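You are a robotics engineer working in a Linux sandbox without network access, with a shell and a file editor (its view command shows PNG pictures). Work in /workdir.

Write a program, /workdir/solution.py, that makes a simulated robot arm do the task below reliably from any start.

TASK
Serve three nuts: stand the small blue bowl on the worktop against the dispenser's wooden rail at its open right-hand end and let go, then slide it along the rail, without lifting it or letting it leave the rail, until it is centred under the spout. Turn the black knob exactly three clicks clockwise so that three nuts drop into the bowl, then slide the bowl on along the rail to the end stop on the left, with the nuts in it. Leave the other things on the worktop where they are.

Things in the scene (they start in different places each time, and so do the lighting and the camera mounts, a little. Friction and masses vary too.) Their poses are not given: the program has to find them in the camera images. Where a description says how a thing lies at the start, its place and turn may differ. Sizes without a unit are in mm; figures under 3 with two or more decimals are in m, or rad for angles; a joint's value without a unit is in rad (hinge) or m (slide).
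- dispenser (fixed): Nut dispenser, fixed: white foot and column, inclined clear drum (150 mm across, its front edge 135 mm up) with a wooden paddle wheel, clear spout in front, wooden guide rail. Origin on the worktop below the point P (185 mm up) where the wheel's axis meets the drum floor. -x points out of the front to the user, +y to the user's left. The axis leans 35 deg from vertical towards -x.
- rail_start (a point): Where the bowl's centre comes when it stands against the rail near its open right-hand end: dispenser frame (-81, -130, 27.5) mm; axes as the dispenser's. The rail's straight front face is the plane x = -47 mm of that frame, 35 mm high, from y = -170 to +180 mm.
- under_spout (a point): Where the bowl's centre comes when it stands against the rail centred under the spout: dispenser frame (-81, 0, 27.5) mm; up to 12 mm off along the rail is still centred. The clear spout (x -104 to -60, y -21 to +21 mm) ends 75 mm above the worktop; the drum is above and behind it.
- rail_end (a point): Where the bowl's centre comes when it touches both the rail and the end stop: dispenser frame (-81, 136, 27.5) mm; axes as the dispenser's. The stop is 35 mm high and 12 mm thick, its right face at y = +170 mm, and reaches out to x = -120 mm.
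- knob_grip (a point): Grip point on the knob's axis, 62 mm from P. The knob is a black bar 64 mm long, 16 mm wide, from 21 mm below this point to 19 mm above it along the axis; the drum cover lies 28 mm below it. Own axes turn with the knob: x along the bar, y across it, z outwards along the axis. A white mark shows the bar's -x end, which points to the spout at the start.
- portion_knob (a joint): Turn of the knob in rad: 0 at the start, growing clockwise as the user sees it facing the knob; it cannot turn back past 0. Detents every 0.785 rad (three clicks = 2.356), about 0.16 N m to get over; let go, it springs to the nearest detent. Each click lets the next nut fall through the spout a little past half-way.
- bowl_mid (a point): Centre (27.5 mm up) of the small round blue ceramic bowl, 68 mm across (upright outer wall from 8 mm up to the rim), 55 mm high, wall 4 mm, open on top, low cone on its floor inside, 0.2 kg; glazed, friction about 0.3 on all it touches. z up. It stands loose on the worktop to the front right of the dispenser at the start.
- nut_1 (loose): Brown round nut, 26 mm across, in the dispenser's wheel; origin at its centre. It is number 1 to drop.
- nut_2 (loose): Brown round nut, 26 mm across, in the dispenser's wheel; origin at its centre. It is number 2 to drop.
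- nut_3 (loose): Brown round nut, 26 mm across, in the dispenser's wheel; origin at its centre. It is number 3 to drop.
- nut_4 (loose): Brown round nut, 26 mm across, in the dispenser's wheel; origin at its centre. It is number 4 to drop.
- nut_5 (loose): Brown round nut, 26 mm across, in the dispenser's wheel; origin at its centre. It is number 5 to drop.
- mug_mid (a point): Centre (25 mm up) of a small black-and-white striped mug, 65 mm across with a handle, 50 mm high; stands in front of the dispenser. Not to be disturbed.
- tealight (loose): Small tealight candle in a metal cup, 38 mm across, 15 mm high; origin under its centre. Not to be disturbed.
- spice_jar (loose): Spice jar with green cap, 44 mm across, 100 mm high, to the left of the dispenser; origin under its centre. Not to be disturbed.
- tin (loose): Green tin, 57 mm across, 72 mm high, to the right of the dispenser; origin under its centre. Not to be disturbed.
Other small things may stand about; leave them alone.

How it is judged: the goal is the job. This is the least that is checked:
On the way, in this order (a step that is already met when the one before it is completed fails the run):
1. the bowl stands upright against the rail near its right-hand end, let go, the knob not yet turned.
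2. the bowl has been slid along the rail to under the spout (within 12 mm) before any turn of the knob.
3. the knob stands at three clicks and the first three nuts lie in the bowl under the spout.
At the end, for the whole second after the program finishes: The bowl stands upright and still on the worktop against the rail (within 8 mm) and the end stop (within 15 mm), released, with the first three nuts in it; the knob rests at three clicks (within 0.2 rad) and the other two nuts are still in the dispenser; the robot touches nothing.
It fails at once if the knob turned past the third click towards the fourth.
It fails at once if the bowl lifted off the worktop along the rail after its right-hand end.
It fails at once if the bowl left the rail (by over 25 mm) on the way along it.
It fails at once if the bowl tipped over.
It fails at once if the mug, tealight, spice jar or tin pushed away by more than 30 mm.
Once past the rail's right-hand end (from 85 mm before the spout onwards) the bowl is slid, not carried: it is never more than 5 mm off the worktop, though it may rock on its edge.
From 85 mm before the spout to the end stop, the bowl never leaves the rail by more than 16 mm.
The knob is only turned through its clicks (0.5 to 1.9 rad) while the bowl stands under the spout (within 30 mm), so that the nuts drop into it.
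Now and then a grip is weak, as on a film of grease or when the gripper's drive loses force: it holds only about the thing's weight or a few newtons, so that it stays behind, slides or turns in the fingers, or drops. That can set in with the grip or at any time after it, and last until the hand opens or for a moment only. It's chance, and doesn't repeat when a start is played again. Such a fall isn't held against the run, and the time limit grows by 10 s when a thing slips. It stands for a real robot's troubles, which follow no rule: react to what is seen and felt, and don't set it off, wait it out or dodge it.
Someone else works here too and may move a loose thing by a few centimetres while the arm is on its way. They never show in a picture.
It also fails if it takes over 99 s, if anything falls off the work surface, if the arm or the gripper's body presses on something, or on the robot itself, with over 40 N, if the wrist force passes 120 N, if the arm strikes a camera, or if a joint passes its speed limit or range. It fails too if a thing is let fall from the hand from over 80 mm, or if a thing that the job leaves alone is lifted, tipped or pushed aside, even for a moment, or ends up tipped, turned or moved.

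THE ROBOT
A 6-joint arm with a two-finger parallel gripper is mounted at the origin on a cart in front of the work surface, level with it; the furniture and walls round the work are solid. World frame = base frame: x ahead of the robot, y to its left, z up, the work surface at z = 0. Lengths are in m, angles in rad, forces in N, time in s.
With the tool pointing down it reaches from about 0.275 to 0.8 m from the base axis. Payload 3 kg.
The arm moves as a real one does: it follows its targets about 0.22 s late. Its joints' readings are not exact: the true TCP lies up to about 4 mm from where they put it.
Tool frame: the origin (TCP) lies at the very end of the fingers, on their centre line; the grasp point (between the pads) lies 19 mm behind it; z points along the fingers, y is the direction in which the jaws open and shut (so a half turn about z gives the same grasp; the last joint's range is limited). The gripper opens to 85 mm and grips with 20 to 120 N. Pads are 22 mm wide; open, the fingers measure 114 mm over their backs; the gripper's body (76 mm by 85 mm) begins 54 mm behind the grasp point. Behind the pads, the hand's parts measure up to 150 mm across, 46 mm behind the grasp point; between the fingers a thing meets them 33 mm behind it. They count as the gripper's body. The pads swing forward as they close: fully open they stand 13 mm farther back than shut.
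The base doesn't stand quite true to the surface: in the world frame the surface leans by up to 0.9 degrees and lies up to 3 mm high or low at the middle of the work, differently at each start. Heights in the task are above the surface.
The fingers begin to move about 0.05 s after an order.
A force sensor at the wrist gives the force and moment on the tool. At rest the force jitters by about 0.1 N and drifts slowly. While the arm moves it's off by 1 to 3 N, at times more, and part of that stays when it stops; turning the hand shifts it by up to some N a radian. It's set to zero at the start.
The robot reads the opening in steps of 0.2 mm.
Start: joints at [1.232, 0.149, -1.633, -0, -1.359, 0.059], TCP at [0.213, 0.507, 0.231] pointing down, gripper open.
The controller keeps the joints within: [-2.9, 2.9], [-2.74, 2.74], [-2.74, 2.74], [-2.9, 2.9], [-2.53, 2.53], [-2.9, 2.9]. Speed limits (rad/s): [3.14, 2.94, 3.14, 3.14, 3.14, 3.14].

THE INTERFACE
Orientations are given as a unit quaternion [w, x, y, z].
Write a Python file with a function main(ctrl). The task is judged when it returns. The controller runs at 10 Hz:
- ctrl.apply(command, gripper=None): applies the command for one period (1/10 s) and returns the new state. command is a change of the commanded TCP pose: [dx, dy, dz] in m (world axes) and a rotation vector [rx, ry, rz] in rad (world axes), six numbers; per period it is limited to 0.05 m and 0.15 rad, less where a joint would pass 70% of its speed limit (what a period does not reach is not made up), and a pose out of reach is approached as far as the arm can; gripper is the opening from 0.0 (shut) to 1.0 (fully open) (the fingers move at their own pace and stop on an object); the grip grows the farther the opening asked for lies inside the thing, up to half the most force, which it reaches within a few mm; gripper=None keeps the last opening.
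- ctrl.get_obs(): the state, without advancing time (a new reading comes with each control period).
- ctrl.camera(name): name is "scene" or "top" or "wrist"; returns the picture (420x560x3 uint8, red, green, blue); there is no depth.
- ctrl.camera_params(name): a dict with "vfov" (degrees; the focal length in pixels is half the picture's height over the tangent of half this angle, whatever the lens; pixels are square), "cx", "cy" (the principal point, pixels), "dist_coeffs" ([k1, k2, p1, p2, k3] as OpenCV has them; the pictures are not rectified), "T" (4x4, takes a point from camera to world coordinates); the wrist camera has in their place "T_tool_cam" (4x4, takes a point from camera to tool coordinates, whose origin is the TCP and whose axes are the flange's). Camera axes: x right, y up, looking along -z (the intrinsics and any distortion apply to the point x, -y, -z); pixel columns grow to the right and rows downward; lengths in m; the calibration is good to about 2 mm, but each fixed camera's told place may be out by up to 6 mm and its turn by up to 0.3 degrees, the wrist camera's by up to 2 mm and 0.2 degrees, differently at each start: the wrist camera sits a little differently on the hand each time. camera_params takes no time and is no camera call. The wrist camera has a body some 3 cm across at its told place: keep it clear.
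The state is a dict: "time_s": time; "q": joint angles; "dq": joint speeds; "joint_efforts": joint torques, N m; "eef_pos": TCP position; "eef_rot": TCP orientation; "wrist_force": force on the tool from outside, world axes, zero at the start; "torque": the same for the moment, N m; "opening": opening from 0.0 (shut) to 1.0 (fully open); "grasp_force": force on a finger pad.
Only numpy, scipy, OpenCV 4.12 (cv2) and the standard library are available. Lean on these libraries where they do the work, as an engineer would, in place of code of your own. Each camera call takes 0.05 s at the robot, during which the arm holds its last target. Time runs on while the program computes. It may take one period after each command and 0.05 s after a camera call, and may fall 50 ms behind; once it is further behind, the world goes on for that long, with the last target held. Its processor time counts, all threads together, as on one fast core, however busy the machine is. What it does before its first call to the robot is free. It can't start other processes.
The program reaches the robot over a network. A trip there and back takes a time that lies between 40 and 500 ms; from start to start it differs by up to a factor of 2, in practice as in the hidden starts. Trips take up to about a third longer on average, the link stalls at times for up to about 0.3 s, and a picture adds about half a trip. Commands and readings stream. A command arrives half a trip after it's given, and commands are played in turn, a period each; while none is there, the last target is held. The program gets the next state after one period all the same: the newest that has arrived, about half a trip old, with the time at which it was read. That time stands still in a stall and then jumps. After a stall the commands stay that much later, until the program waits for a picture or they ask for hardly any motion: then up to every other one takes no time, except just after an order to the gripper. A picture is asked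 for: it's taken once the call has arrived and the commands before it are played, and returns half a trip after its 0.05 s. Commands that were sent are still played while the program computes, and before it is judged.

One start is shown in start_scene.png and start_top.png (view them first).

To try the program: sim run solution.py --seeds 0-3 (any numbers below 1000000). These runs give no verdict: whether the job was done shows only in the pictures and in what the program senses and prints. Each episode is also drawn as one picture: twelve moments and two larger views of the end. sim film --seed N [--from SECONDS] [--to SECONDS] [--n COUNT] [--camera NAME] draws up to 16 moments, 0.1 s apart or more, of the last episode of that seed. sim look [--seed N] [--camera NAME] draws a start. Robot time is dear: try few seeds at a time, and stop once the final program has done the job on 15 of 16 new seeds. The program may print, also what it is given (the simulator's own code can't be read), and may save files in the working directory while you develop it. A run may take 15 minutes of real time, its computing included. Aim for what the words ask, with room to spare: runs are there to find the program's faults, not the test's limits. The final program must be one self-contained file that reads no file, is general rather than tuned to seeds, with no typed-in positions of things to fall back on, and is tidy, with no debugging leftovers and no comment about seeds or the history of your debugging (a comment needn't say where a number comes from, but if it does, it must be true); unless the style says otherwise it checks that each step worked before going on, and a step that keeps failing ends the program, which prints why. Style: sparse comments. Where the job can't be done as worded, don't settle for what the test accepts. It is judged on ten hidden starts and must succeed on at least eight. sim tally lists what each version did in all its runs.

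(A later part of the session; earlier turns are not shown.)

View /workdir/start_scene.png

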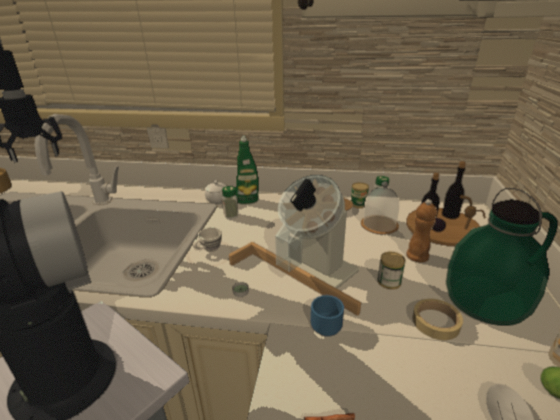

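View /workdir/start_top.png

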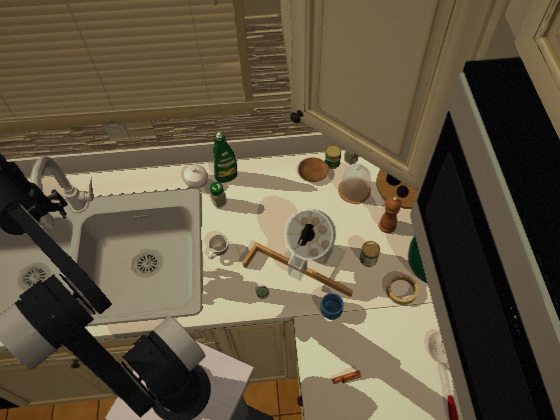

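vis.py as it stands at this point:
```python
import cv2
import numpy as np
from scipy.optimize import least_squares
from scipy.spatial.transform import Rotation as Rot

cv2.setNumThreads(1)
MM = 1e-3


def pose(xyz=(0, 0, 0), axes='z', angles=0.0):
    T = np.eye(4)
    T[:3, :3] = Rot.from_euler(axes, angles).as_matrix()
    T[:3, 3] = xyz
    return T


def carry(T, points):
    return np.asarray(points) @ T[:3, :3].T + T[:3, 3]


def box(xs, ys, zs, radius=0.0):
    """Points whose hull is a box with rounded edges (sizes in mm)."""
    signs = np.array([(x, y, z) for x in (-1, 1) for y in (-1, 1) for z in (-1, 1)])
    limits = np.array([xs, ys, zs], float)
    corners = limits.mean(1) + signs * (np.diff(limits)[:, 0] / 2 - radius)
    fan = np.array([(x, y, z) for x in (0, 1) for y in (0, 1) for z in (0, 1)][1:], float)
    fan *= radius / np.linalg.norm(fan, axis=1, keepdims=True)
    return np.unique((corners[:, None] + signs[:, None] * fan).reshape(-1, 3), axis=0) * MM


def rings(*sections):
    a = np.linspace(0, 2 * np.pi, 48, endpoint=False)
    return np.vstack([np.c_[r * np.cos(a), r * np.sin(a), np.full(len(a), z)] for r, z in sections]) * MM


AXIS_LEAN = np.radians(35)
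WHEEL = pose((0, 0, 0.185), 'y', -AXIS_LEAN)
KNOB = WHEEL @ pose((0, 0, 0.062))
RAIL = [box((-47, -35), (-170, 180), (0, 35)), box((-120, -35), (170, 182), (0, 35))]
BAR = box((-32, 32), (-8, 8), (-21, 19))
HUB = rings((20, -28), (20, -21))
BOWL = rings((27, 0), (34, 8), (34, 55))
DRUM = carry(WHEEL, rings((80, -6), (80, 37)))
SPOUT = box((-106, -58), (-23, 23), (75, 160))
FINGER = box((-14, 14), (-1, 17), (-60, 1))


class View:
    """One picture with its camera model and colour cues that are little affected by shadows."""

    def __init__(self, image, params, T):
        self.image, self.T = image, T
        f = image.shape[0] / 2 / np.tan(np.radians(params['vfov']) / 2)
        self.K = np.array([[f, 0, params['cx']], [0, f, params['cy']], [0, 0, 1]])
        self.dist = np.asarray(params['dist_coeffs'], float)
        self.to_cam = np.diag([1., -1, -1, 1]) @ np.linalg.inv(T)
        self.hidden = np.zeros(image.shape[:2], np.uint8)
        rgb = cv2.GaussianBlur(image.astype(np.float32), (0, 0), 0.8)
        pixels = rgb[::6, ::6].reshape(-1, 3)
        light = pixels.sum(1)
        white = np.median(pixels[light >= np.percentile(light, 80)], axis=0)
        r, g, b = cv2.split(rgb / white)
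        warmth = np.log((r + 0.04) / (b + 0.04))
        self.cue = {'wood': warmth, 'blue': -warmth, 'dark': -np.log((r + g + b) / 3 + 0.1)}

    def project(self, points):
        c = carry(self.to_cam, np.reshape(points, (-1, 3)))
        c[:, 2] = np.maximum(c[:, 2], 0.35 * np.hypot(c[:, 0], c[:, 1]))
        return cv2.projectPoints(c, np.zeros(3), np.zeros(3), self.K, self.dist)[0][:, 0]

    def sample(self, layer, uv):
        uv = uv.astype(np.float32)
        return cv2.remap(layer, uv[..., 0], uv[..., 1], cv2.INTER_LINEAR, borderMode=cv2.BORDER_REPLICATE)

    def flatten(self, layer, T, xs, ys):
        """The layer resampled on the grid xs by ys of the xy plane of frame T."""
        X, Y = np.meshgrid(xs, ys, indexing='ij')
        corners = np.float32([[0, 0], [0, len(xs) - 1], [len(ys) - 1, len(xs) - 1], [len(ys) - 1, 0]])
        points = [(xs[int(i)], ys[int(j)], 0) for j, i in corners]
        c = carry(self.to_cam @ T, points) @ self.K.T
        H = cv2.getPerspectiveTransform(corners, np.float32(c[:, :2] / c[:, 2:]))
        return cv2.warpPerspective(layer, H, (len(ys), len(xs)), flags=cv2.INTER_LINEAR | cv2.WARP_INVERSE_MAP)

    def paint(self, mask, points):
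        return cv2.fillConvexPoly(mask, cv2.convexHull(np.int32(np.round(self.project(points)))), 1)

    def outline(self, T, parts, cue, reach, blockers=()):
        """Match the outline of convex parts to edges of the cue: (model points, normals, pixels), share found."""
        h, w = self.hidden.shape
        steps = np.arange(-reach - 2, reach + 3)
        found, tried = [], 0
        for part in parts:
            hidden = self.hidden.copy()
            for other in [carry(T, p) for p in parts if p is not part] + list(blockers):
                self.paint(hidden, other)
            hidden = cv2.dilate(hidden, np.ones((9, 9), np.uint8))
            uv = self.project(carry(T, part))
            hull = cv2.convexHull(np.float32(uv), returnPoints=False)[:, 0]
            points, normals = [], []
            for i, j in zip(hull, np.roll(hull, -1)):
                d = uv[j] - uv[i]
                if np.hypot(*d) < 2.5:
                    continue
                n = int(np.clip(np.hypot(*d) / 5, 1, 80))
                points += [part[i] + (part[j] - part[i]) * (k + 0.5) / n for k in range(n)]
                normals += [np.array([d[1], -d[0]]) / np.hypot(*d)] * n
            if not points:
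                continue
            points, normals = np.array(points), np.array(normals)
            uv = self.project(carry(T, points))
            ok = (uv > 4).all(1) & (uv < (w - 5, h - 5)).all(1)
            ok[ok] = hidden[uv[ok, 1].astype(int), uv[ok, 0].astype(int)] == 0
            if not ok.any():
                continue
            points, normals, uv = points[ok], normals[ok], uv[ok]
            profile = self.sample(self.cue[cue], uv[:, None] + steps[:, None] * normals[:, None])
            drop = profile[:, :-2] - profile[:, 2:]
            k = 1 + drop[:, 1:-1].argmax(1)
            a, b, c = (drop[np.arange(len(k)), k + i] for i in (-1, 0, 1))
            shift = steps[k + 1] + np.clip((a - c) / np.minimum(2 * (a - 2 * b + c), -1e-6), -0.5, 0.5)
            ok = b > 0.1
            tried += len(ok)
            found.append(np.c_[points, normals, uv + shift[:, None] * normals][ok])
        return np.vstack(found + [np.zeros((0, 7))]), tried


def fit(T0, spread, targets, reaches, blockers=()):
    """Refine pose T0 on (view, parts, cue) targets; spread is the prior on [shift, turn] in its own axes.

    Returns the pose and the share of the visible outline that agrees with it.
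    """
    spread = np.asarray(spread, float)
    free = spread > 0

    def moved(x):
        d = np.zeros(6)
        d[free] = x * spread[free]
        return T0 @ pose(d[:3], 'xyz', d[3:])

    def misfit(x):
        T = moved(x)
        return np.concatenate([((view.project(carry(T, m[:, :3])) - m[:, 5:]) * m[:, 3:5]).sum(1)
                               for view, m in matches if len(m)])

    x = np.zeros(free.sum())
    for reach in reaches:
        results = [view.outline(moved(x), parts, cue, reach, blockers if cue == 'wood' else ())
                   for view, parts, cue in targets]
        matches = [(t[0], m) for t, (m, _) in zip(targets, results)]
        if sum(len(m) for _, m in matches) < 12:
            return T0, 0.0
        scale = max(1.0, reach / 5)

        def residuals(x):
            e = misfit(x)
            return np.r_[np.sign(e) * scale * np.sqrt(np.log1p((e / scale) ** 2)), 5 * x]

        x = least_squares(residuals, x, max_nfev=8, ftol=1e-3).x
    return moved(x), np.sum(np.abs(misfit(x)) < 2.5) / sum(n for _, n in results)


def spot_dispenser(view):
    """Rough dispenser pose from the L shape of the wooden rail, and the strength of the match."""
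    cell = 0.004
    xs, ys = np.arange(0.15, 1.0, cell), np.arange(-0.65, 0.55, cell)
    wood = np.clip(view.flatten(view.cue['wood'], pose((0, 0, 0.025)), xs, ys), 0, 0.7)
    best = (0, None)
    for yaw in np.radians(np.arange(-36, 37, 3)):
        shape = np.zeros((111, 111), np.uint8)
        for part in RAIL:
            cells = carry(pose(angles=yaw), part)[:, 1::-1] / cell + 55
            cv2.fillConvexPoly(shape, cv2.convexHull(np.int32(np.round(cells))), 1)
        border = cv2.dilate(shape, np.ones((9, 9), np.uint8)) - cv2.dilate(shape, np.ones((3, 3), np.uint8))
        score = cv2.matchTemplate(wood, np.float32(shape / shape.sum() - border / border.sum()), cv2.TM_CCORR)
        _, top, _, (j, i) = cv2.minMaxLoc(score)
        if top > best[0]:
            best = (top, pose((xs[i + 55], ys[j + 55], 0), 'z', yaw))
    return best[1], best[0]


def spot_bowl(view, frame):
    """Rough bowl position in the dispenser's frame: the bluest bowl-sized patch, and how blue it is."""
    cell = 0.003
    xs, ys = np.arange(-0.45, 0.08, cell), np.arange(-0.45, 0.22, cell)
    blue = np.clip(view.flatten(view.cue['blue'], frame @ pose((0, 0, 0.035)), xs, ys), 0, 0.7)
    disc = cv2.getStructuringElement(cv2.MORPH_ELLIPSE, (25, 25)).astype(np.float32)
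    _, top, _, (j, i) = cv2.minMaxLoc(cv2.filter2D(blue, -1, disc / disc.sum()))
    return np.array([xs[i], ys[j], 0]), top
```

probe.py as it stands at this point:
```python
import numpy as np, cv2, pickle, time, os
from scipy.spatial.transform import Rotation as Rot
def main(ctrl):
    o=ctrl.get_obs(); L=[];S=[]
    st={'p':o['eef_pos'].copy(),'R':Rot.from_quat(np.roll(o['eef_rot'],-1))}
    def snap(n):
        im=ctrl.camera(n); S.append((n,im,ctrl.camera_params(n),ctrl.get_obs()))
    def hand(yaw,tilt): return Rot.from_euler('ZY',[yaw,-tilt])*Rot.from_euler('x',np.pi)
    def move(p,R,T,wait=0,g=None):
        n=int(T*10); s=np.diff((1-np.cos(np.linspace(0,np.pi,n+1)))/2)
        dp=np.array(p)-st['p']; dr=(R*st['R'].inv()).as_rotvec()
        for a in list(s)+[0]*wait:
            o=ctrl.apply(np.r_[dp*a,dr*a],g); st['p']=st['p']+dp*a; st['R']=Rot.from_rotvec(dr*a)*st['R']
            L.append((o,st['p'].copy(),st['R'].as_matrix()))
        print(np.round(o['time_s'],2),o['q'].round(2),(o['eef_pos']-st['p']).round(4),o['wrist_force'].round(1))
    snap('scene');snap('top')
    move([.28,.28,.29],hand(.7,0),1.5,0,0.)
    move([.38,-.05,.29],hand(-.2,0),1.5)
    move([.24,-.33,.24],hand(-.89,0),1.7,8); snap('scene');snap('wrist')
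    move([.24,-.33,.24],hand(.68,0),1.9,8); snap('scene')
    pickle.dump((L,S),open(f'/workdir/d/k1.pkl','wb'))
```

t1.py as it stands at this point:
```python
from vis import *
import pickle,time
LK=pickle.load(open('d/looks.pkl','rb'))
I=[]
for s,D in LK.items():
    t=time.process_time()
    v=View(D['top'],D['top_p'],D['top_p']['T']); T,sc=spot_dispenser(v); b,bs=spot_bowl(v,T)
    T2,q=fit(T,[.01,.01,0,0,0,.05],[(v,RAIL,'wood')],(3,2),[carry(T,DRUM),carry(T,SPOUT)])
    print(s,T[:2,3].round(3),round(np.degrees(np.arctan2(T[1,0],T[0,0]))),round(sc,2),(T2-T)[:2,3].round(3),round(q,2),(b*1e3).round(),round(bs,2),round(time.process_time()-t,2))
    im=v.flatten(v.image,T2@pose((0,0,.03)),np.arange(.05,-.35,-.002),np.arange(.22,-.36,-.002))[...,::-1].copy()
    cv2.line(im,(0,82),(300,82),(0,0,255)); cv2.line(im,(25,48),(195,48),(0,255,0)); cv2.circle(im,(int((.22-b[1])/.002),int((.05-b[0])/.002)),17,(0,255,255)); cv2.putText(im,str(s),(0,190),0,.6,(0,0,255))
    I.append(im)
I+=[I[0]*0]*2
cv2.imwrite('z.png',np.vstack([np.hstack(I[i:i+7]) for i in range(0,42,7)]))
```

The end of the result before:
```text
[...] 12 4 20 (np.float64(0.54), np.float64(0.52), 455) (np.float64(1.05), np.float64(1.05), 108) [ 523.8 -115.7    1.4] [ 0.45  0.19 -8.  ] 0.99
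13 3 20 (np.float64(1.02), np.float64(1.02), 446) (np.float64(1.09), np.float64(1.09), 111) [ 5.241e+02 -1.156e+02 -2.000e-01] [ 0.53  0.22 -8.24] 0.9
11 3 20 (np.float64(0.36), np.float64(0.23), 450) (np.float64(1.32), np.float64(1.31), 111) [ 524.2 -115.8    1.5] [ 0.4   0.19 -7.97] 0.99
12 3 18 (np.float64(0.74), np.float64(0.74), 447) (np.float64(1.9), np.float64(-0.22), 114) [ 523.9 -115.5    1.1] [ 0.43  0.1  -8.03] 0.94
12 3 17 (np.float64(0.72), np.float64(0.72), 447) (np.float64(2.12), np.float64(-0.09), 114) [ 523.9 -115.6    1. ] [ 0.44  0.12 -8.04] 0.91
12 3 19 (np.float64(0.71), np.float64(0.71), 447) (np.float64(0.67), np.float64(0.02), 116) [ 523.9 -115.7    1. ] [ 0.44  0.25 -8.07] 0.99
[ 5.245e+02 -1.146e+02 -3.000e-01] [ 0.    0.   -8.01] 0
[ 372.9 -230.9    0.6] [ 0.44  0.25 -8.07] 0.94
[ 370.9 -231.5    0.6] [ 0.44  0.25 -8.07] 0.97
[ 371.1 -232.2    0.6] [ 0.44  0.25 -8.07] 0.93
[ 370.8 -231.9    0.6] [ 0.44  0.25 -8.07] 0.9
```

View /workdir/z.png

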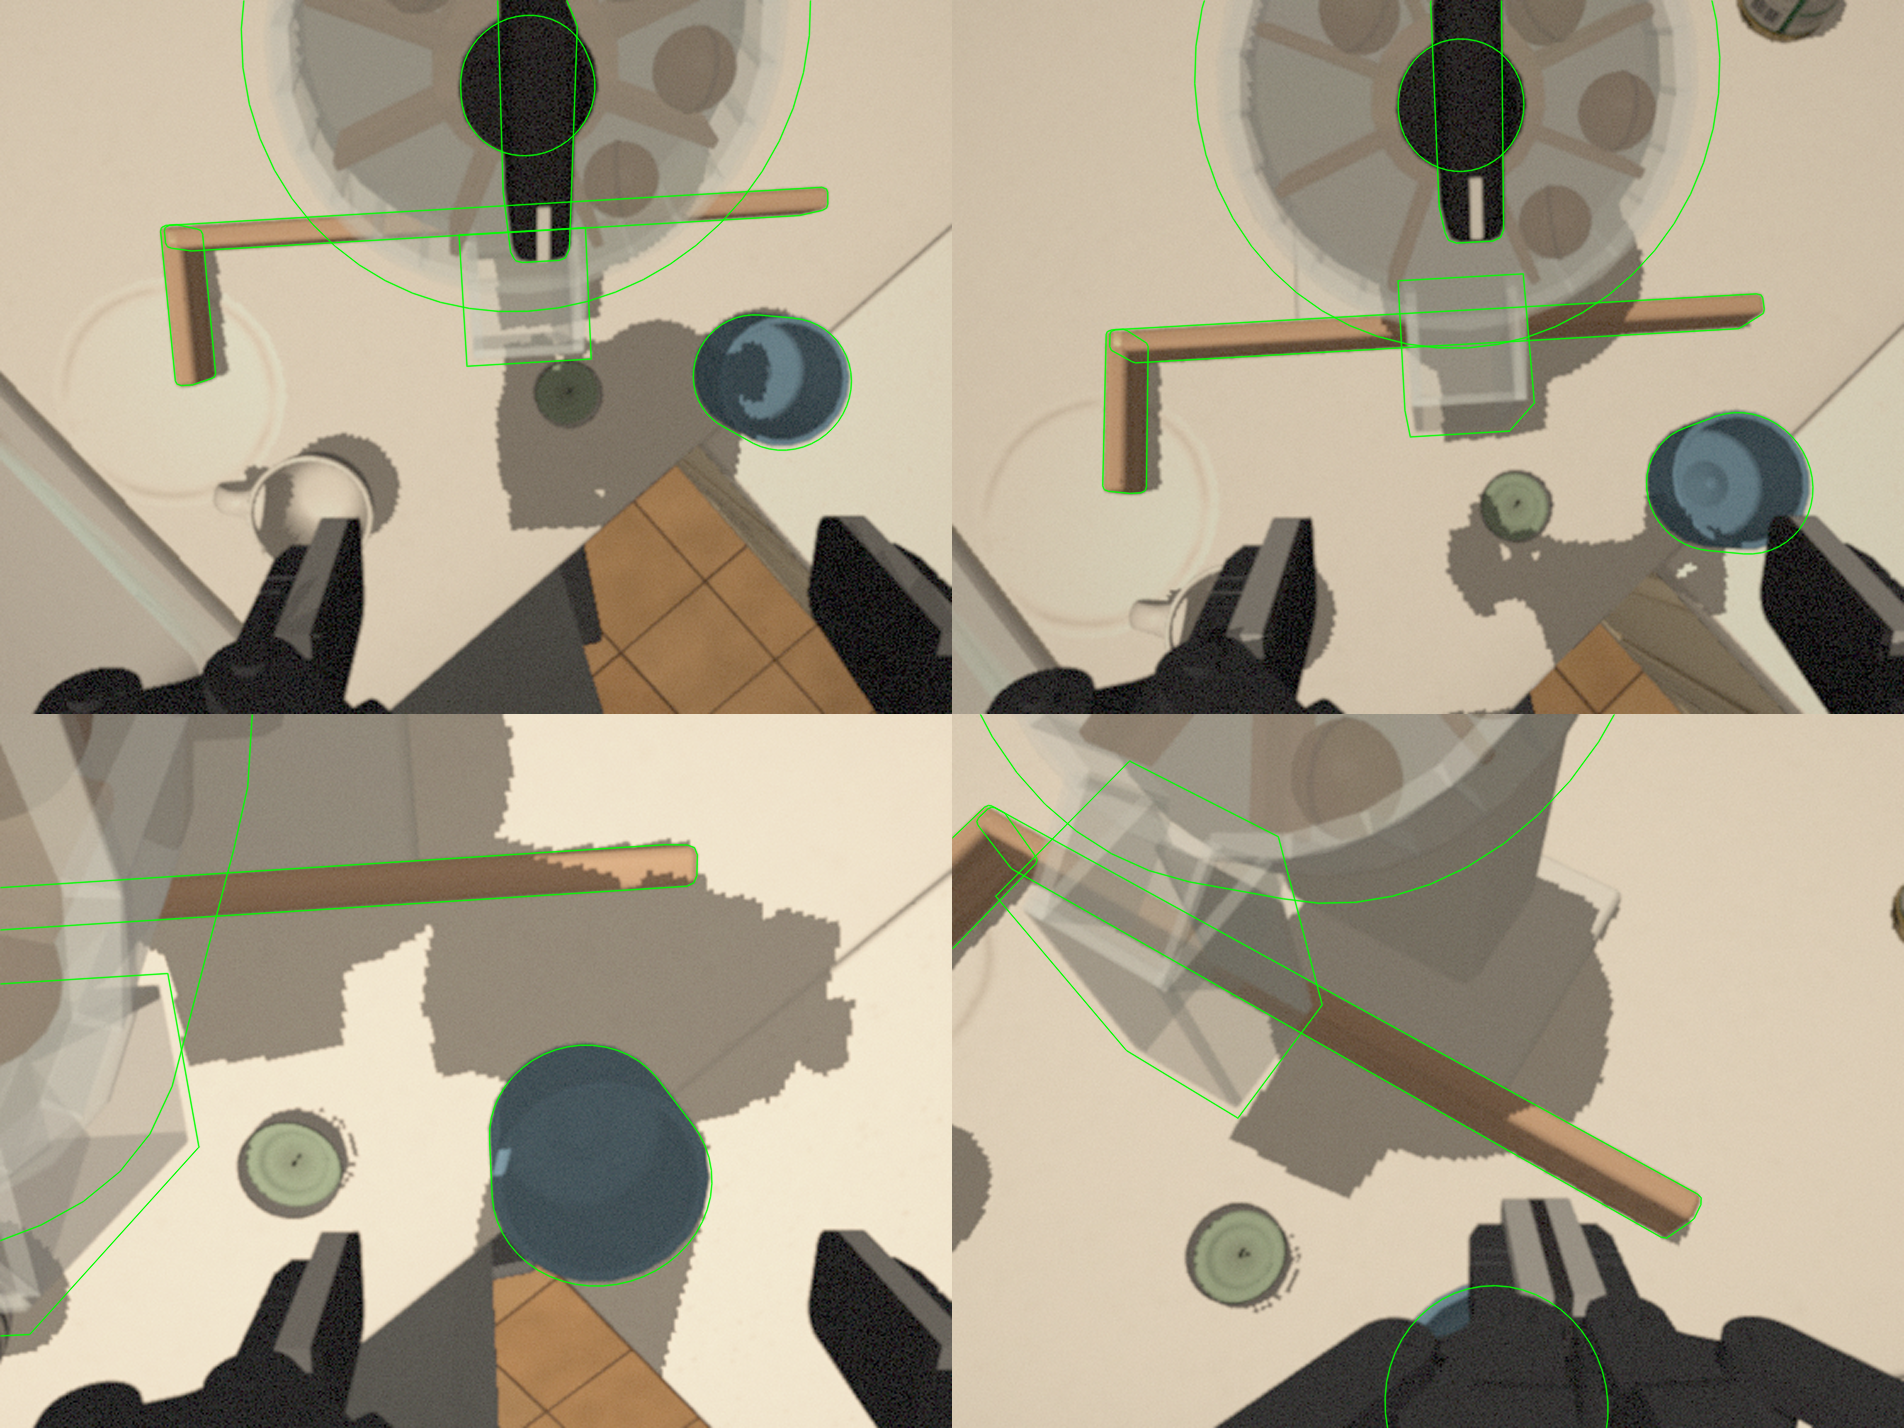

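```bash
cd /workdir; cat > solution.py <<'E'
"""Serve three nuts: bowl to the rail, slide it under the spout, three clicks, slide it to the end stop."""
import cv2
import numpy as np
from scipy.optimize import least_squares
from scipy.spatial.transform import Rotation as Rot

cv2.setNumThreads(1)
MM = 1e-3
PERIOD = 0.1
STROKE = 0.085


class Failure(Exception):
    """A step could not be done."""


class Bump(Failure):
    """The hand met something it should not have."""


def pose(xyz=(0, 0, 0), axes='z', angles=0.0):
    T = np.eye(4)
    T[:3, :3] = Rot.from_euler(axes, angles).as_matrix()
    T[:3, 3] = xyz
    return T


def carry(T, points):
    return np.asarray(points) @ T[:3, :3].T + T[:3, 3]


def change(A, B):
    """Shift and rotation vector, in world axes, that take pose A to pose B."""
    return np.r_[B[:3, 3] - A[:3, 3], Rot.from_matrix(B[:3, :3] @ A[:3, :3].T).as_rotvec()]


def box(xs, ys, zs, radius=0.0):
    """Points whose hull is a box with rounded edges (sizes in mm)."""
    signs = np.array([(x, y, z) for x in (-1, 1) for y in (-1, 1) for z in (-1, 1)])
    limits = np.sort(np.array([xs, ys, zs], float))
    corners = limits.mean(1) + signs * (np.diff(limits)[:, 0] / 2 - radius)
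    fan = (signs[1:] + 1) / 2
    fan *= radius / np.linalg.norm(fan, axis=1, keepdims=True)
    return np.unique((corners[:, None] + signs[:, None] * fan).reshape(-1, 3), axis=0) * MM


def rings(*sections):
    """Points whose hull is a body of revolution with the given (radius, height) sections in mm."""
    a = np.linspace(0, 2 * np.pi, 48, endpoint=False)
    return np.vstack([np.c_[r * np.cos(a), r * np.sin(a), np.full(len(a), z)] for r, z in sections]) * MM


# Shapes and places in the dispenser's frame; the knob's and the bowl's shapes in their own.
WHEEL = pose((0, 0, 0.185), 'y', np.radians(-35))
KNOB = WHEEL @ pose((0, 0, 0.062))
RAIL = [box((-47, -35), (-170, 180), (0, 35), 3), box((-120, -35), (170, 182), (0, 35), 3)]
DRUM = carry(WHEEL, rings((80, -6), (80, 37)))
SPOUT = box((-106, -58), (-23, 23), (75, 160))
BAR = box((-32, 32), (-8, 8), (-21, 19), 3)
HUB = rings((19, -28), (19, -21))
BOWL = rings((27, 0), (34, 8), (34, 55))
LANE_X, START_Y, SPOUT_Y, END_Y = -0.081, -0.132, 0.0, 0.136
CLICK = np.pi / 4
CLICKS = 3

# Hand orientations in the dispenser's frame. The pushing hand leans to the front to pass under the
# spout, and to the right to keep the wrist from straightening.
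DOWN = pose(axes='x', angles=np.pi)
SURVEY = pose(axes='y', angles=np.radians(-38)) @ DOWN
GRASP = pose(axes='ZY', angles=np.radians([-10, -20])) @ DOWN
PUSH = pose(axes='YX', angles=np.radians([-45, 25])) @ DOWN
GRASP_Z, HOVER_Z, PADS_BEHIND_TCP = 0.047, 0.100, 0.027
# The shut fingertips touch the bowl in front of its middle, so they also press it to the rail.
PUSH_X, PUSH_Z, PUSH_BEHIND = -0.102, 0.038, 0.038


class View:
    """One picture with its camera model and colour cues that are little affected by shadows."""

    def __init__(self, image, params, T):
        self.image = image
        f = image.shape[0] / 2 / np.tan(np.radians(params['vfov']) / 2)
        self.K = np.array([[f, 0, params['cx']], [0, f, params['cy']], [0, 0, 1]])
        self.dist = np.asarray(params['dist_coeffs'], float)
        self.to_cam = np.diag([1., -1, -1, 1]) @ np.linalg.inv(T)
        self.hidden = np.zeros(image.shape[:2], np.uint8)
        rgb = cv2.GaussianBlur(image.astype(np.float32), (0, 0), 0.8)
        pixels = rgb[::6, ::6].reshape(-1, 3)
        light = pixels.sum(1)
        rgb /= np.median(pixels[light >= np.percentile(light, 80)], axis=0)
        r, g, b = cv2.split(np.log(rgb + 0.04))
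        self.cue = {'brown': r - b, 'blue': np.minimum(b - r, 3 * (b - g)), 'dark': -np.log(rgb.mean(2) + 0.1)}

    def project(self, points):
        c = carry(self.to_cam, np.reshape(points, (-1, 3)))
        c[:, 2] = np.maximum(c[:, 2], 0.35 * np.hypot(c[:, 0], c[:, 1]))
        return cv2.projectPoints(c, np.zeros(3), np.zeros(3), self.K, self.dist)[0][:, 0]

    def paint(self, mask, points):
        return cv2.fillConvexPoly(mask, cv2.convexHull(np.int32(np.round(self.project(points)))), 1)

    def flatten(self, layer, T, xs, ys):
        """The layer resampled on the grid xs by ys in the xy plane of frame T."""
        grid = np.array([[0, xs[1] - xs[0], xs[0]], [ys[1] - ys[0], 0, ys[0]], [0, 0, 1]])
        H = self.K @ (self.to_cam @ T)[:3, [0, 1, 3]] @ grid
        return cv2.warpPerspective(layer, H, (len(ys), len(xs)), flags=cv2.INTER_LINEAR | cv2.WARP_INVERSE_MAP)

    def outline(self, T, part, blockers):
        """Points on the visible outline of a convex part at pose T, and their outward normals in the picture."""
        uv = self.project(carry(T, part))
        hull = cv2.convexHull(np.float32(uv), returnPoints=False)[:, 0]
        rows = [np.zeros(5)][:0]
        for i, j in zip(hull, np.roll(hull, -1)):
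            d = uv[j] - uv[i]
            length = np.hypot(*d)
            n = int(min(length / 5 + 0.6, 80))
            rows += [np.r_[part[i] + (part[j] - part[i]) * (k + 0.5) / n, d[1] / length, -d[0] / length]
                     for k in range(n)]
        rows = np.reshape(rows, (-1, 5))
        if not len(rows):
            return rows
        hidden = self.hidden.copy()
        for blocker in blockers:
            self.paint(hidden, blocker)
        hidden[[0, -1]] = hidden[:, [0, -1]] = 1
        hidden = cv2.dilate(hidden, np.ones((9, 9), np.uint8))
        return rows[self.sample(hidden, self.project(carry(T, rows[:, :3]))[None])[0] == 0]

    @staticmethod
    def sample(layer, uv):
        return cv2.remap(layer, np.float32(uv), None, cv2.INTER_LINEAR, borderMode=cv2.BORDER_REPLICATE)

    def match(self, T, parts, cue, blockers, reach):
        """Rows (model point, normal, pixel) of edges found near the parts' outline, and how many were sought."""
        rows = np.vstack([self.outline(T, part, [carry(T, p) for p in parts if p is not part] + blockers)
                          for part in parts])
        if not len(rows):
            return np.zeros((0, 7)), 0
        uv, normals = self.project(carry(T, rows[:, :3])), rows[:, 3:]
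        steps = np.arange(-reach - 2, reach + 3)
        profile = self.sample(self.cue[cue], uv[:, None] + steps[:, None] * normals[:, None])
        drop = profile[:, :-2] - profile[:, 2:]
        k = 1 + drop[:, 1:-1].argmax(1)
        a, b, c = (drop[np.arange(len(k)), k + i] for i in (-1, 0, 1))
        shift = steps[k + 1] + np.clip((a - c) / np.minimum(2 * (a - 2 * b + c), -1e-6), -0.5, 0.5)
        shift += 0.7  # logarithmic cues put a blurred edge inside the darker thing
        return np.c_[rows, uv + shift[:, None] * normals][b > 0.1], len(rows)


def fit(T0, spread, targets, reaches):
    """Refine pose T0 on (view, parts, cue, blockers) targets, with a prior on its shift and turn.

    Returns the pose and the share of the visible outline that agrees with it.
    """
    spread = np.asarray(spread, float)
    free = spread > 0

    def moved(x):
        d = np.zeros(6)
        d[free] = x * spread[free]
        return T0 @ pose(d[:3], 'xyz', d[3:])

    def misfit(x):
        T = moved(x)
        return np.concatenate([((view.project(carry(T, m[:, :3])) - m[:, 5:]) * m[:, 3:5]).sum(1)
                               for view, m, _ in matches if len(m)])

    def residuals(x, scale):
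        e = misfit(x) / scale
        return np.r_[np.sign(e) * scale * np.sqrt(np.log1p(e * e)), 5 * x]

    x = np.zeros(free.sum())
    for reach in reaches:
        matches = [(view, *view.match(moved(x), *what, reach)) for view, *what in targets]
        if sum(len(m) for _, m, _ in matches) < 10:
            return T0, 0.0
        x = least_squares(residuals, x, args=(max(1.0, reach / 5),), max_nfev=8, ftol=1e-3).x
    return moved(x), np.sum(np.abs(misfit(x)) < 2.5) / sum(n for _, _, n in matches)


def spot_dispenser(view):
    """Rough dispenser pose from the L shape of its wooden rail."""
    cell, half = 0.004, 55
    xs, ys = np.arange(0.1, 1.05, cell), np.arange(-0.7, 0.6, cell)
    wood = np.clip(view.flatten(view.cue['brown'], pose((0, 0, 0.025)), xs, ys), 0, 0.7)
    found = []
    for yaw in np.radians(np.arange(-36, 37, 3)):
        shape = np.zeros((2 * half + 1,) * 2, np.uint8)
        for part in RAIL:
            cells = carry(pose(angles=yaw), part)[:, 1::-1] / cell + half
            cv2.fillConvexPoly(shape, cv2.convexHull(np.int32(np.round(cells))), 1)
        border = cv2.dilate(shape, np.ones((9, 9), np.uint8)) - cv2.dilate(shape, np.ones((3, 3), np.uint8))
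        score = cv2.matchTemplate(wood, np.float32(shape / shape.sum() - border / border.sum()), cv2.TM_CCORR)
        _, top, _, (j, i) = cv2.minMaxLoc(score)
        found.append((top, xs[i + half], ys[j + half], yaw))
    top, x, y, yaw = max(found)
    if top < 0.15:
        raise Failure('the dispenser\'s rail is not to be seen')
    return pose((x, y, 0), 'z', yaw)


def spot_bowl(view, frame):
    """Rough place of the bowl in the dispenser's frame: the bluest bowl-sized patch, or None."""
    cell = 0.003
    xs, ys = np.arange(-0.5, 0.08, cell), np.arange(-0.55, 0.22, cell)
    blue = np.clip(view.cue['blue'], 0, 0.4) * (view.hidden == 0)
    blue = view.flatten(blue, frame @ pose((0, 0, 0.04)), xs, ys)
    disc = cv2.getStructuringElement(cv2.MORPH_ELLIPSE, (25, 25)).astype(np.float32)
    _, top, _, (j, i) = cv2.minMaxLoc(cv2.filter2D(blue, -1, disc / disc.sum(), borderType=cv2.BORDER_CONSTANT))
    return np.array([xs[i], ys[j]]) if top > 0.08 else None


def finger_shapes(opening):
    """Pads, finger backs and links in the tool frame."""
    y, z = opening * STROKE / 2 / MM, -13 * opening ** 2
    sides = (-1, 1)
    return ([box((-11, 11), (s * y, s * (y + 7)), (z - 38, z), 1) for s in sides],
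            [box((-7, 7), (s * (y + 5), s * (y + 14)), (z - 45, z - 6), 2) for s in sides],
            [box((-18, 18), (s * y, s * 80), (z - 70, z - 42)) for s in sides])


class Arm:
    """Smooth, force-guarded moves of the commanded pose, and pictures with the pose they were taken from."""

    def __init__(self, ctrl):
        self.ctrl = ctrl
        self.obs = ctrl.get_obs()
        self.target = self.measured()
        self.lens = ctrl.camera_params('wrist')
        self.mount = np.array(self.lens['T_tool_cam'])

    def measured(self):
        T = pose(self.obs['eef_pos'])
        T[:3, :3] = Rot.from_quat(np.roll(self.obs['eef_rot'], -1)).as_matrix()
        return T

    @property
    def gap(self):
        return self.obs['opening'] * STROKE

    def step(self, delta, gap=None):
        self.obs = self.ctrl.apply(delta, None if gap is None else gap / STROKE)
        self.target[:3, 3] += delta[:3]
        self.target[:3, :3] = Rot.from_rotvec(delta[3:]).as_matrix() @ self.target[:3, :3]

    def hold(self, seconds, gap=None):
        for _ in range(round(seconds / PERIOD)):
            self.step(np.zeros(6), gap)

    def move(self, goal, speed=0.2, turn_rate=0.75, gap=None, limit=25.0, unless=None):
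        """Go straight to the goal at the given mean speeds; False if `unless` cut the move short."""
        d = change(self.target, goal)
        length, angle = np.linalg.norm(d[:3]), np.linalg.norm(d[3:])
        n = int(max(length / speed, angle / turn_rate, 2.5 * np.sqrt(length), 0.2) / PERIOD) + 1
        before, trail = self.obs['wrist_force'], []
        for share in np.diff(1 - np.cos(np.linspace(0, np.pi, n + 1))) / 2:
            self.step(d * share, gap)
            trail.append(d * share)
            force = np.linalg.norm(self.obs['wrist_force'] - before)
            if force > limit:
                for delta in trail[:-9:-1]:
                    self.step(-delta)
                raise Bump(f'the hand met {force:.0f} N on its way')
            if unless and unless():
                return False
        return True

    def close_on(self, gap):
        """Close the fingers towards the gap and wait until they have stopped."""
        start, still = self.gap, 0
        for _ in range(25):
            last, then = self.gap, self.obs['time_s']
            self.hold(PERIOD, gap)
            if self.obs['time_s'] > then:
                still = still + 1 if self.gap < start - 3 * MM and abs(self.gap - last) < 0.5 * MM else 0
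            if still == 2:
                break

    def snap(self):
        """A wrist picture taken at rest on the target, with the tool's pose."""
        self.hold(0.5)
        for _ in range(5):
            image = self.ctrl.camera('wrist')
            self.obs = self.ctrl.get_obs()
            off = change(self.measured(), self.target)
            if np.linalg.norm(off[:3]) < 2.5 * MM and np.linalg.norm(off[3:]) < 0.012:
                return image, self.measured()
            if np.abs(self.obs['dq']).max() < 0.01:
                goal, self.target = self.target, self.measured()
                self.move(goal, speed=0.1, turn_rate=0.4)
            self.hold(0.5)
        raise Failure('the arm does not reach its target')

    def calibrate(self, images):
        """Correct the camera's place on the hand by where the open fingers show in its pictures."""
        pads, backs, links = finger_shapes(1.0)
        targets = [(View(image, self.lens, self.mount), pads, 'dark', backs + links) for image in images]
        shift, share = fit(np.eye(4), [3 * MM] * 3 + [0] * 3, targets, (12, 6, 4))
        print('calib', (shift[:3, 3] * 1e3).round(1), round(share, 2))
        if share > 0.5 and np.linalg.norm(shift[:3, 3]) < 6 * MM:
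            self.mount = np.linalg.inv(shift) @ self.mount

    def view(self, image, tool):
        view = View(image, self.lens, tool @ self.mount)
        for parts in finger_shapes(self.obs['opening']):
            for part in parts:
                view.paint(view.hidden, carry(tool, part))
        return view

    def look(self):
        return self.view(*self.snap())


class Job:
    def __init__(self, ctrl):
        self.ctrl, self.arm = ctrl, Arm(ctrl)
        self.frame = self.bowl = None

    def report(self, text):
        print(f'{self.arm.obs["time_s"]:5.1f} s  {text}')

    def at(self, hand, x, y, z):
        return self.frame @ pose((x, y, z)) @ hand

    def overview(self):
        params = self.ctrl.camera_params('top')
        return View(self.ctrl.camera('top'), params, np.array(params['T']))

    def rail_target(self, view):
        blockers = [DRUM, SPOUT, BOWL + np.r_[self.bowl, 0]]
        return view, RAIL, 'brown', [carry(self.frame, b) for b in blockers]

    def survey(self):
        """Find the dispenser and the bowl from above, then measure the dispenser from two sides."""
        top = self.overview()
        self.frame = spot_dispenser(top)
        self.bowl = spot_bowl(top, self.frame)
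        if self.bowl is None:
            raise Failure('the bowl is not to be seen')
        shots = []
        for y in (0.06, -0.10):
            self.arm.move(self.at(SURVEY, -0.14, y, 0.275))
            shots.append(self.arm.snap())
        self.arm.calibrate([image for image, _ in shots])
        views = [self.arm.view(*shot) for shot in shots]
        rail = [self.rail_target(view) for view in views]
        knob = [(view, [carry(KNOB, BAR), carry(KNOB, HUB)], 'dark', []) for view in views]
        self.frame, _ = fit(self.frame, [0.02, 0.02, 0.003, 0, 0, 0.05], rail, (30, 12, 5))
        self.frame, share = fit(self.frame, [0.01, 0.01, 0.003, 0.008, 0.008, 0.02], rail + knob, (14, 8, 4))
        if share < 0.55:
            raise Failure(f'the dispenser could not be measured ({share:.0%} of its outline fits)')
        self.report(f'dispenser at {np.round(self.frame[:3, 3] / MM, 1)} mm {share:.2f} {Rot.from_matrix(self.frame[:3,:3]).as_euler("xyz",degrees=True).round(2)}')

    def see_bowl(self, by_rail=False):
        """Measure the bowl with the wrist camera, by_rail against the rail in the same picture."""
        view = self.arm.look()
        rough = spot_bowl(view, self.frame)
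        if rough is None:
            return False
        T, share = max((fit(self.frame @ pose((*guess, 0)), [0.02, 0.02, 0, 0, 0, 0], [(view, [BOWL], 'blue', [])],
                            (30, 12, 5, 4)) for guess in (rough, self.bowl)), key=lambda result: result[1])
        self.bowl = carry(np.linalg.inv(self.frame), T[:3, 3])[:2] if share > 0.45 else rough
        if by_rail and share > 0.45:
            frame, agree = fit(self.frame, [2 * MM, 2 * MM, 1 * MM, 0, 0, 0], [self.rail_target(view)], (10, 4))
            print('   rail', (change(self.frame, frame)[:3] * 1e3).round(1), round(agree, 2))
            if agree > 0.6:
                self.frame = frame
                self.bowl = carry(np.linalg.inv(frame), T[:3, 3])[:2]
        self.report(f'bowl {np.round(self.bowl / MM, 1)} {share:.2f} rough {np.round(rough / MM)}')
        return share > 0.45

    def over(self, xy, z):
        """Tool pose that has the pads on either side of a bowl at xy, their middle at height z."""
        return self.at(GRASP, *xy, z) @ pose((0, 0, PADS_BEHIND_TCP))

    def hover_over_bowl(self):
        """Follow the bowl until the open hand is right above it."""
        height = HOVER_Z
        for _ in range(5):
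            expected = self.bowl
            self.arm.move(self.over(expected, height), gap=STROKE)
            seen = self.see_bowl()
            if seen and height == HOVER_Z and np.linalg.norm(self.bowl - expected) < 0.015:
                return
            height = HOVER_Z if seen else 0.22
        raise Failure('the bowl was not found standing upright')

    def carry_to_rail(self):
        arm = self.arm

        def lost():
            return arm.gap < 0.0645

        x, y = self.bowl
        arm.move(self.over((x, y), HOVER_Z - 0.005))
        arm.move(self.over((x, y), GRASP_Z), speed=0.05, limit=10)
        arm.hold(0.2)
        arm.close_on(0.062)
        self.report(f'grip {arm.gap*1e3:.1f} {arm.obs["grasp_force"]:.1f}')
        if lost():
            return
        z = GRASP_Z + (0.02 if y < -0.1 or x < -0.14 else 0.003)
        short = LANE_X - 0.01
        way = [((x, y), z, 0.08), ((min(x, short), min(y, START_Y)), z, 0.12), ((short, START_Y), z, 0.12),
               ((short, START_Y), GRASP_Z - 0.5 * MM, 0.04), ((LANE_X + 2 * MM, START_Y), GRASP_Z - 0.5 * MM, 0.015)]
        if x < short:
            del way[1]
        for xy, height, speed in way:
            if not arm.move(self.over(xy, height), speed, limit=60, unless=lost):
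                self.report('the bowl slipped out of the fingers')
                break
            self.bowl = np.array(xy)
        arm.hold(0.4)

    def stand_at_rail(self):
        arm = self.arm
        for _ in range(4):
            self.hover_over_bowl()
            try:
                self.carry_to_rail()
            except Bump as bump:
                self.report(bump)
            arm.hold(0.4, STROKE)
            here = carry(np.linalg.inv(self.frame) @ arm.target, (0, 0, -PADS_BEHIND_TCP))
            arm.move(self.over(here[:2], HOVER_Z + 0.01), speed=0.1, limit=60)
            if self.see_bowl(by_rail=True) and abs(self.bowl[0] - LANE_X) < 3.5 * MM \
                    and abs(self.bowl[1] - START_Y) < 0.015:
                self.report('the bowl stands against the rail')
                return
        raise Failure('the bowl could not be stood against the rail')

    def behind(self, y, z=PUSH_Z):
        """Tool pose whose shut fingertips touch a bowl that stands against the rail at y."""
        return self.at(PUSH, PUSH_X, y - PUSH_BEHIND, z)

    def check_on_rail(self):
        if not (self.see_bowl(by_rail=True) or self.see_bowl(by_rail=True)):
            raise Failure('the bowl is not to be seen upright at the rail')
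        if abs(self.bowl[0] - LANE_X) > 0.012:
            raise Failure('the bowl has left the rail')

    def slide_to(self, goal, beyond):
        """Push the bowl along the rail, the last part by what the camera shows to be left."""
        arm = self.arm
        back = pose((0, 0, -0.06))
        arm.move(self.behind(self.bowl[1] - 0.014) @ back, gap=0.0)
        self.check_on_rail()
        arm.move(self.behind(self.bowl[1] - 0.014) @ back)
        arm.move(self.behind(self.bowl[1] - 0.014), speed=0.07, limit=12)
        y = goal - 0.008
        arm.move(self.behind(y), speed=0.045, limit=15)
        for _ in range(4):
            self.bowl = np.array([LANE_X, y])
            self.check_on_rail()
            left = goal - self.bowl[1]
            if left < 2 * MM:
                break
            y += left + beyond
            arm.move(self.behind(y), speed=0.012, limit=15)
        arm.move(self.behind(y - 0.008), speed=0.05)
        arm.move(self.behind(y - 0.008) @ back, speed=0.12)
        if abs(left) > 7 * MM:
            raise Failure(f'the bowl stands {left / MM:.0f} mm from where it should')

    def see_knob(self, knob):
        """The knob's frame at zero turn, measured afresh, and the number of clicks it stands at."""
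        view = self.arm.look()
        fits = [fit(knob @ pose(angles=-k * CLICK), [3 * MM, 3 * MM, 1 * MM, 0, 0, 0.03],
                    [(view, [BAR, HUB], 'dark', [])], (12, 5, 4)) for k in range(CLICKS + 1)]
        clicks = int(np.argmax([share for _, share in fits]))
        T, share = fits[clicks]
        self.report(f'knob {clicks} {[round(s,2) for _,s in fits]} {(change(knob, T @ pose(angles=clicks * CLICK))*1e3).round(1)}')
        if share < 0.55:
            raise Failure('the knob could not be measured')
        knob = knob.copy()
        knob[:3, 3] = T[:3, 3]
        return knob, clicks

    def dispense(self):
        arm = self.arm
        knob, flip = self.frame @ KNOB, 0.0

        def on_knob(turn, out):
            return knob @ pose((0, 0, out), 'z', flip - turn) @ DOWN

        def slipping():
            return not 0.013 < arm.gap < 0.0195

        clear, grip = 0.04, -0.014
        arm.move(self.at(PUSH, -0.15, -0.06, 0.2), gap=STROKE)
        arm.move(self.at(SURVEY, -0.13, -0.01, 0.28))
        arm.move(on_knob(0, clear))
        knob, clicks = self.see_knob(knob)
        if arm.obs['q'][5] + CLICKS * CLICK > 2.85:
            for flip in (np.pi / 2, np.pi):
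                arm.move(on_knob(0, clear), turn_rate=0.9)
            knob, clicks = self.see_knob(knob)
        for _ in range(4):
            arm.move(on_knob(clicks * CLICK, clear), gap=0.04)
            arm.move(on_knob(clicks * CLICK, grip), speed=0.06, limit=15)
            arm.hold(0.2)
            arm.close_on(0.008)
            self.report(f'grip {arm.gap*1e3:.1f} {arm.obs["grasp_force"]:.1f}')
            for click in range(clicks + 1, CLICKS + 1):
                if not arm.move(on_knob(click * CLICK, grip), turn_rate=0.6, limit=60, unless=slipping):
                    self.report('the knob slipped in the fingers')
                    break
                arm.hold(0.3)
            arm.hold(0.5, STROKE)
            arm.move(arm.target @ pose((0, 0, grip - clear)), speed=0.1, limit=60)
            knob, clicks = self.see_knob(knob)
            if clicks == CLICKS:
                break
        else:
            raise Failure(f'the knob stays at {clicks} clicks')
        self.report('the knob stands at three clicks')
        if flip:
            arm.move(on_knob(CLICKS * CLICK + np.pi / 8, clear))
        arm.move(self.at(SURVEY, -0.14, -0.02, 0.28), turn_rate=0.9)
        arm.move(self.at(PUSH, -0.15, -0.06, 0.2), gap=0.0)

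    def run(self):
        self.survey()
        self.stand_at_rail()
        self.slide_to(SPOUT_Y, 0.0)
        self.report('the bowl stands under the spout')
        self.dispense()
        self.slide_to(END_Y, 0.5 * MM)
        self.arm.move(self.at(GRASP, -0.1, 0.13, 0.15), gap=STROKE)
        self.check_on_rail()
        self.report('the bowl stands at the end stop')


def main(ctrl):
    try:
        Job(ctrl).run()
    except Failure as failure:
        print(f'Stopped: {failure}.')
E
cat > logger.txt <<'E'

_main=main
def main(ctrl):
    import pickle,os,traceback
    class W:
        def __init__(s): s.L=[];s.S=[]
        def apply(s,c,g=None):
            o=ctrl.apply(c,g); s.L.append((o,np.array(c),g)); return o
        def get_obs(s): return ctrl.get_obs()
        def camera_params(s,n): return ctrl.camera_params(n)
        def camera(s,n):
            im=ctrl.camera(n); s.S.append((n,im,ctrl.camera_params(n),ctrl.get_obs(),None if J[0].frame is None else J[0].frame.copy(),J[0].arm.mount.copy())); return im
    w=W(); J=[None]
    try:
        J[0]=Job(w); J[0].run()
    except Failure as f: print('Stopped:',f)
    except Exception: print(traceback.format_exc())
    k=len([f for f in os.listdir('/workdir/d') if f.startswith('r')])
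    pickle.dump((w.L,w.S),open(f'/workdir/d/r{k}.pkl','wb')); print('log',k)
E
cat > t3.py <<'E'
from solution import *
import solution as So,pickle
LK=pickle.load(open('d/looks.pkl','rb'))
for s,D in LK.items():
    v=View(D['top'],D['top_p'],D['top_p']['T']); T=spot_dispenser(v); print(s,(spot_bowl(v,T)*1e3).round(),end='; ')
L,S=pickle.load(open('d/k0.pkl','rb'))
class C:
    def get_obs(s): return S[2][3]
    def camera_params(s,n): return S[2][2]
for ks in ([2],[3],[6],[2,3]): Arm(C()).calibrate([S[k][1] for k in ks])
E
python3 t3.py
```

```text
1 [-275.  -82.]; 2 [-188. -271.]; 3 [-140. -193.]; 4 [-167. -112.]; 5 [-149. -124.]; 6 [-113.  -97.]; 7 [-164. -235.]; 8 [-149. -223.]; 9 [-221. -223.]; 10 [-164. -139.]; 11 [-140. -136.]; 12 [-140. -127.]; 13 [ -98. -274.]; 14 [-155. -139.]; 15 [-152. -208.]; 16 [-218. -160.]; 17 [-239. -217.]; 18 [ -98. -202.]; 19 [-320. -328.]; 20 [-230. -130.]; 21 [-254. -148.]; 22 [-119. -181.]; 23 [-137. -205.]; 24 [ -98. -223.]; 25 [-122. -145.]; 26 [-218. -133.]; 27 [-107. -136.]; 28 [-143. -151.]; 29 [-143. -106.]; 30 [-239. -238.]; 31 [ -59. -256.]; 32 [ -38. -265.]; 33 [-128. -193.]; 34 [ -56. -292.]; 35 [-131. -175.]; 36 [-128. -172.]; 37 [-170. -193.]; 38 [-332. -253.]; 39 [-167. -322.]; 40 [-245. -382.]; calib [-1.1  1.1 -0.9] 0.86
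calib [-0.9  1.2 -0.8] 0.86
calib [-1.   1.2 -0.9] 0.86
calib [-1.1  1.1 -0.9] 0.86
```

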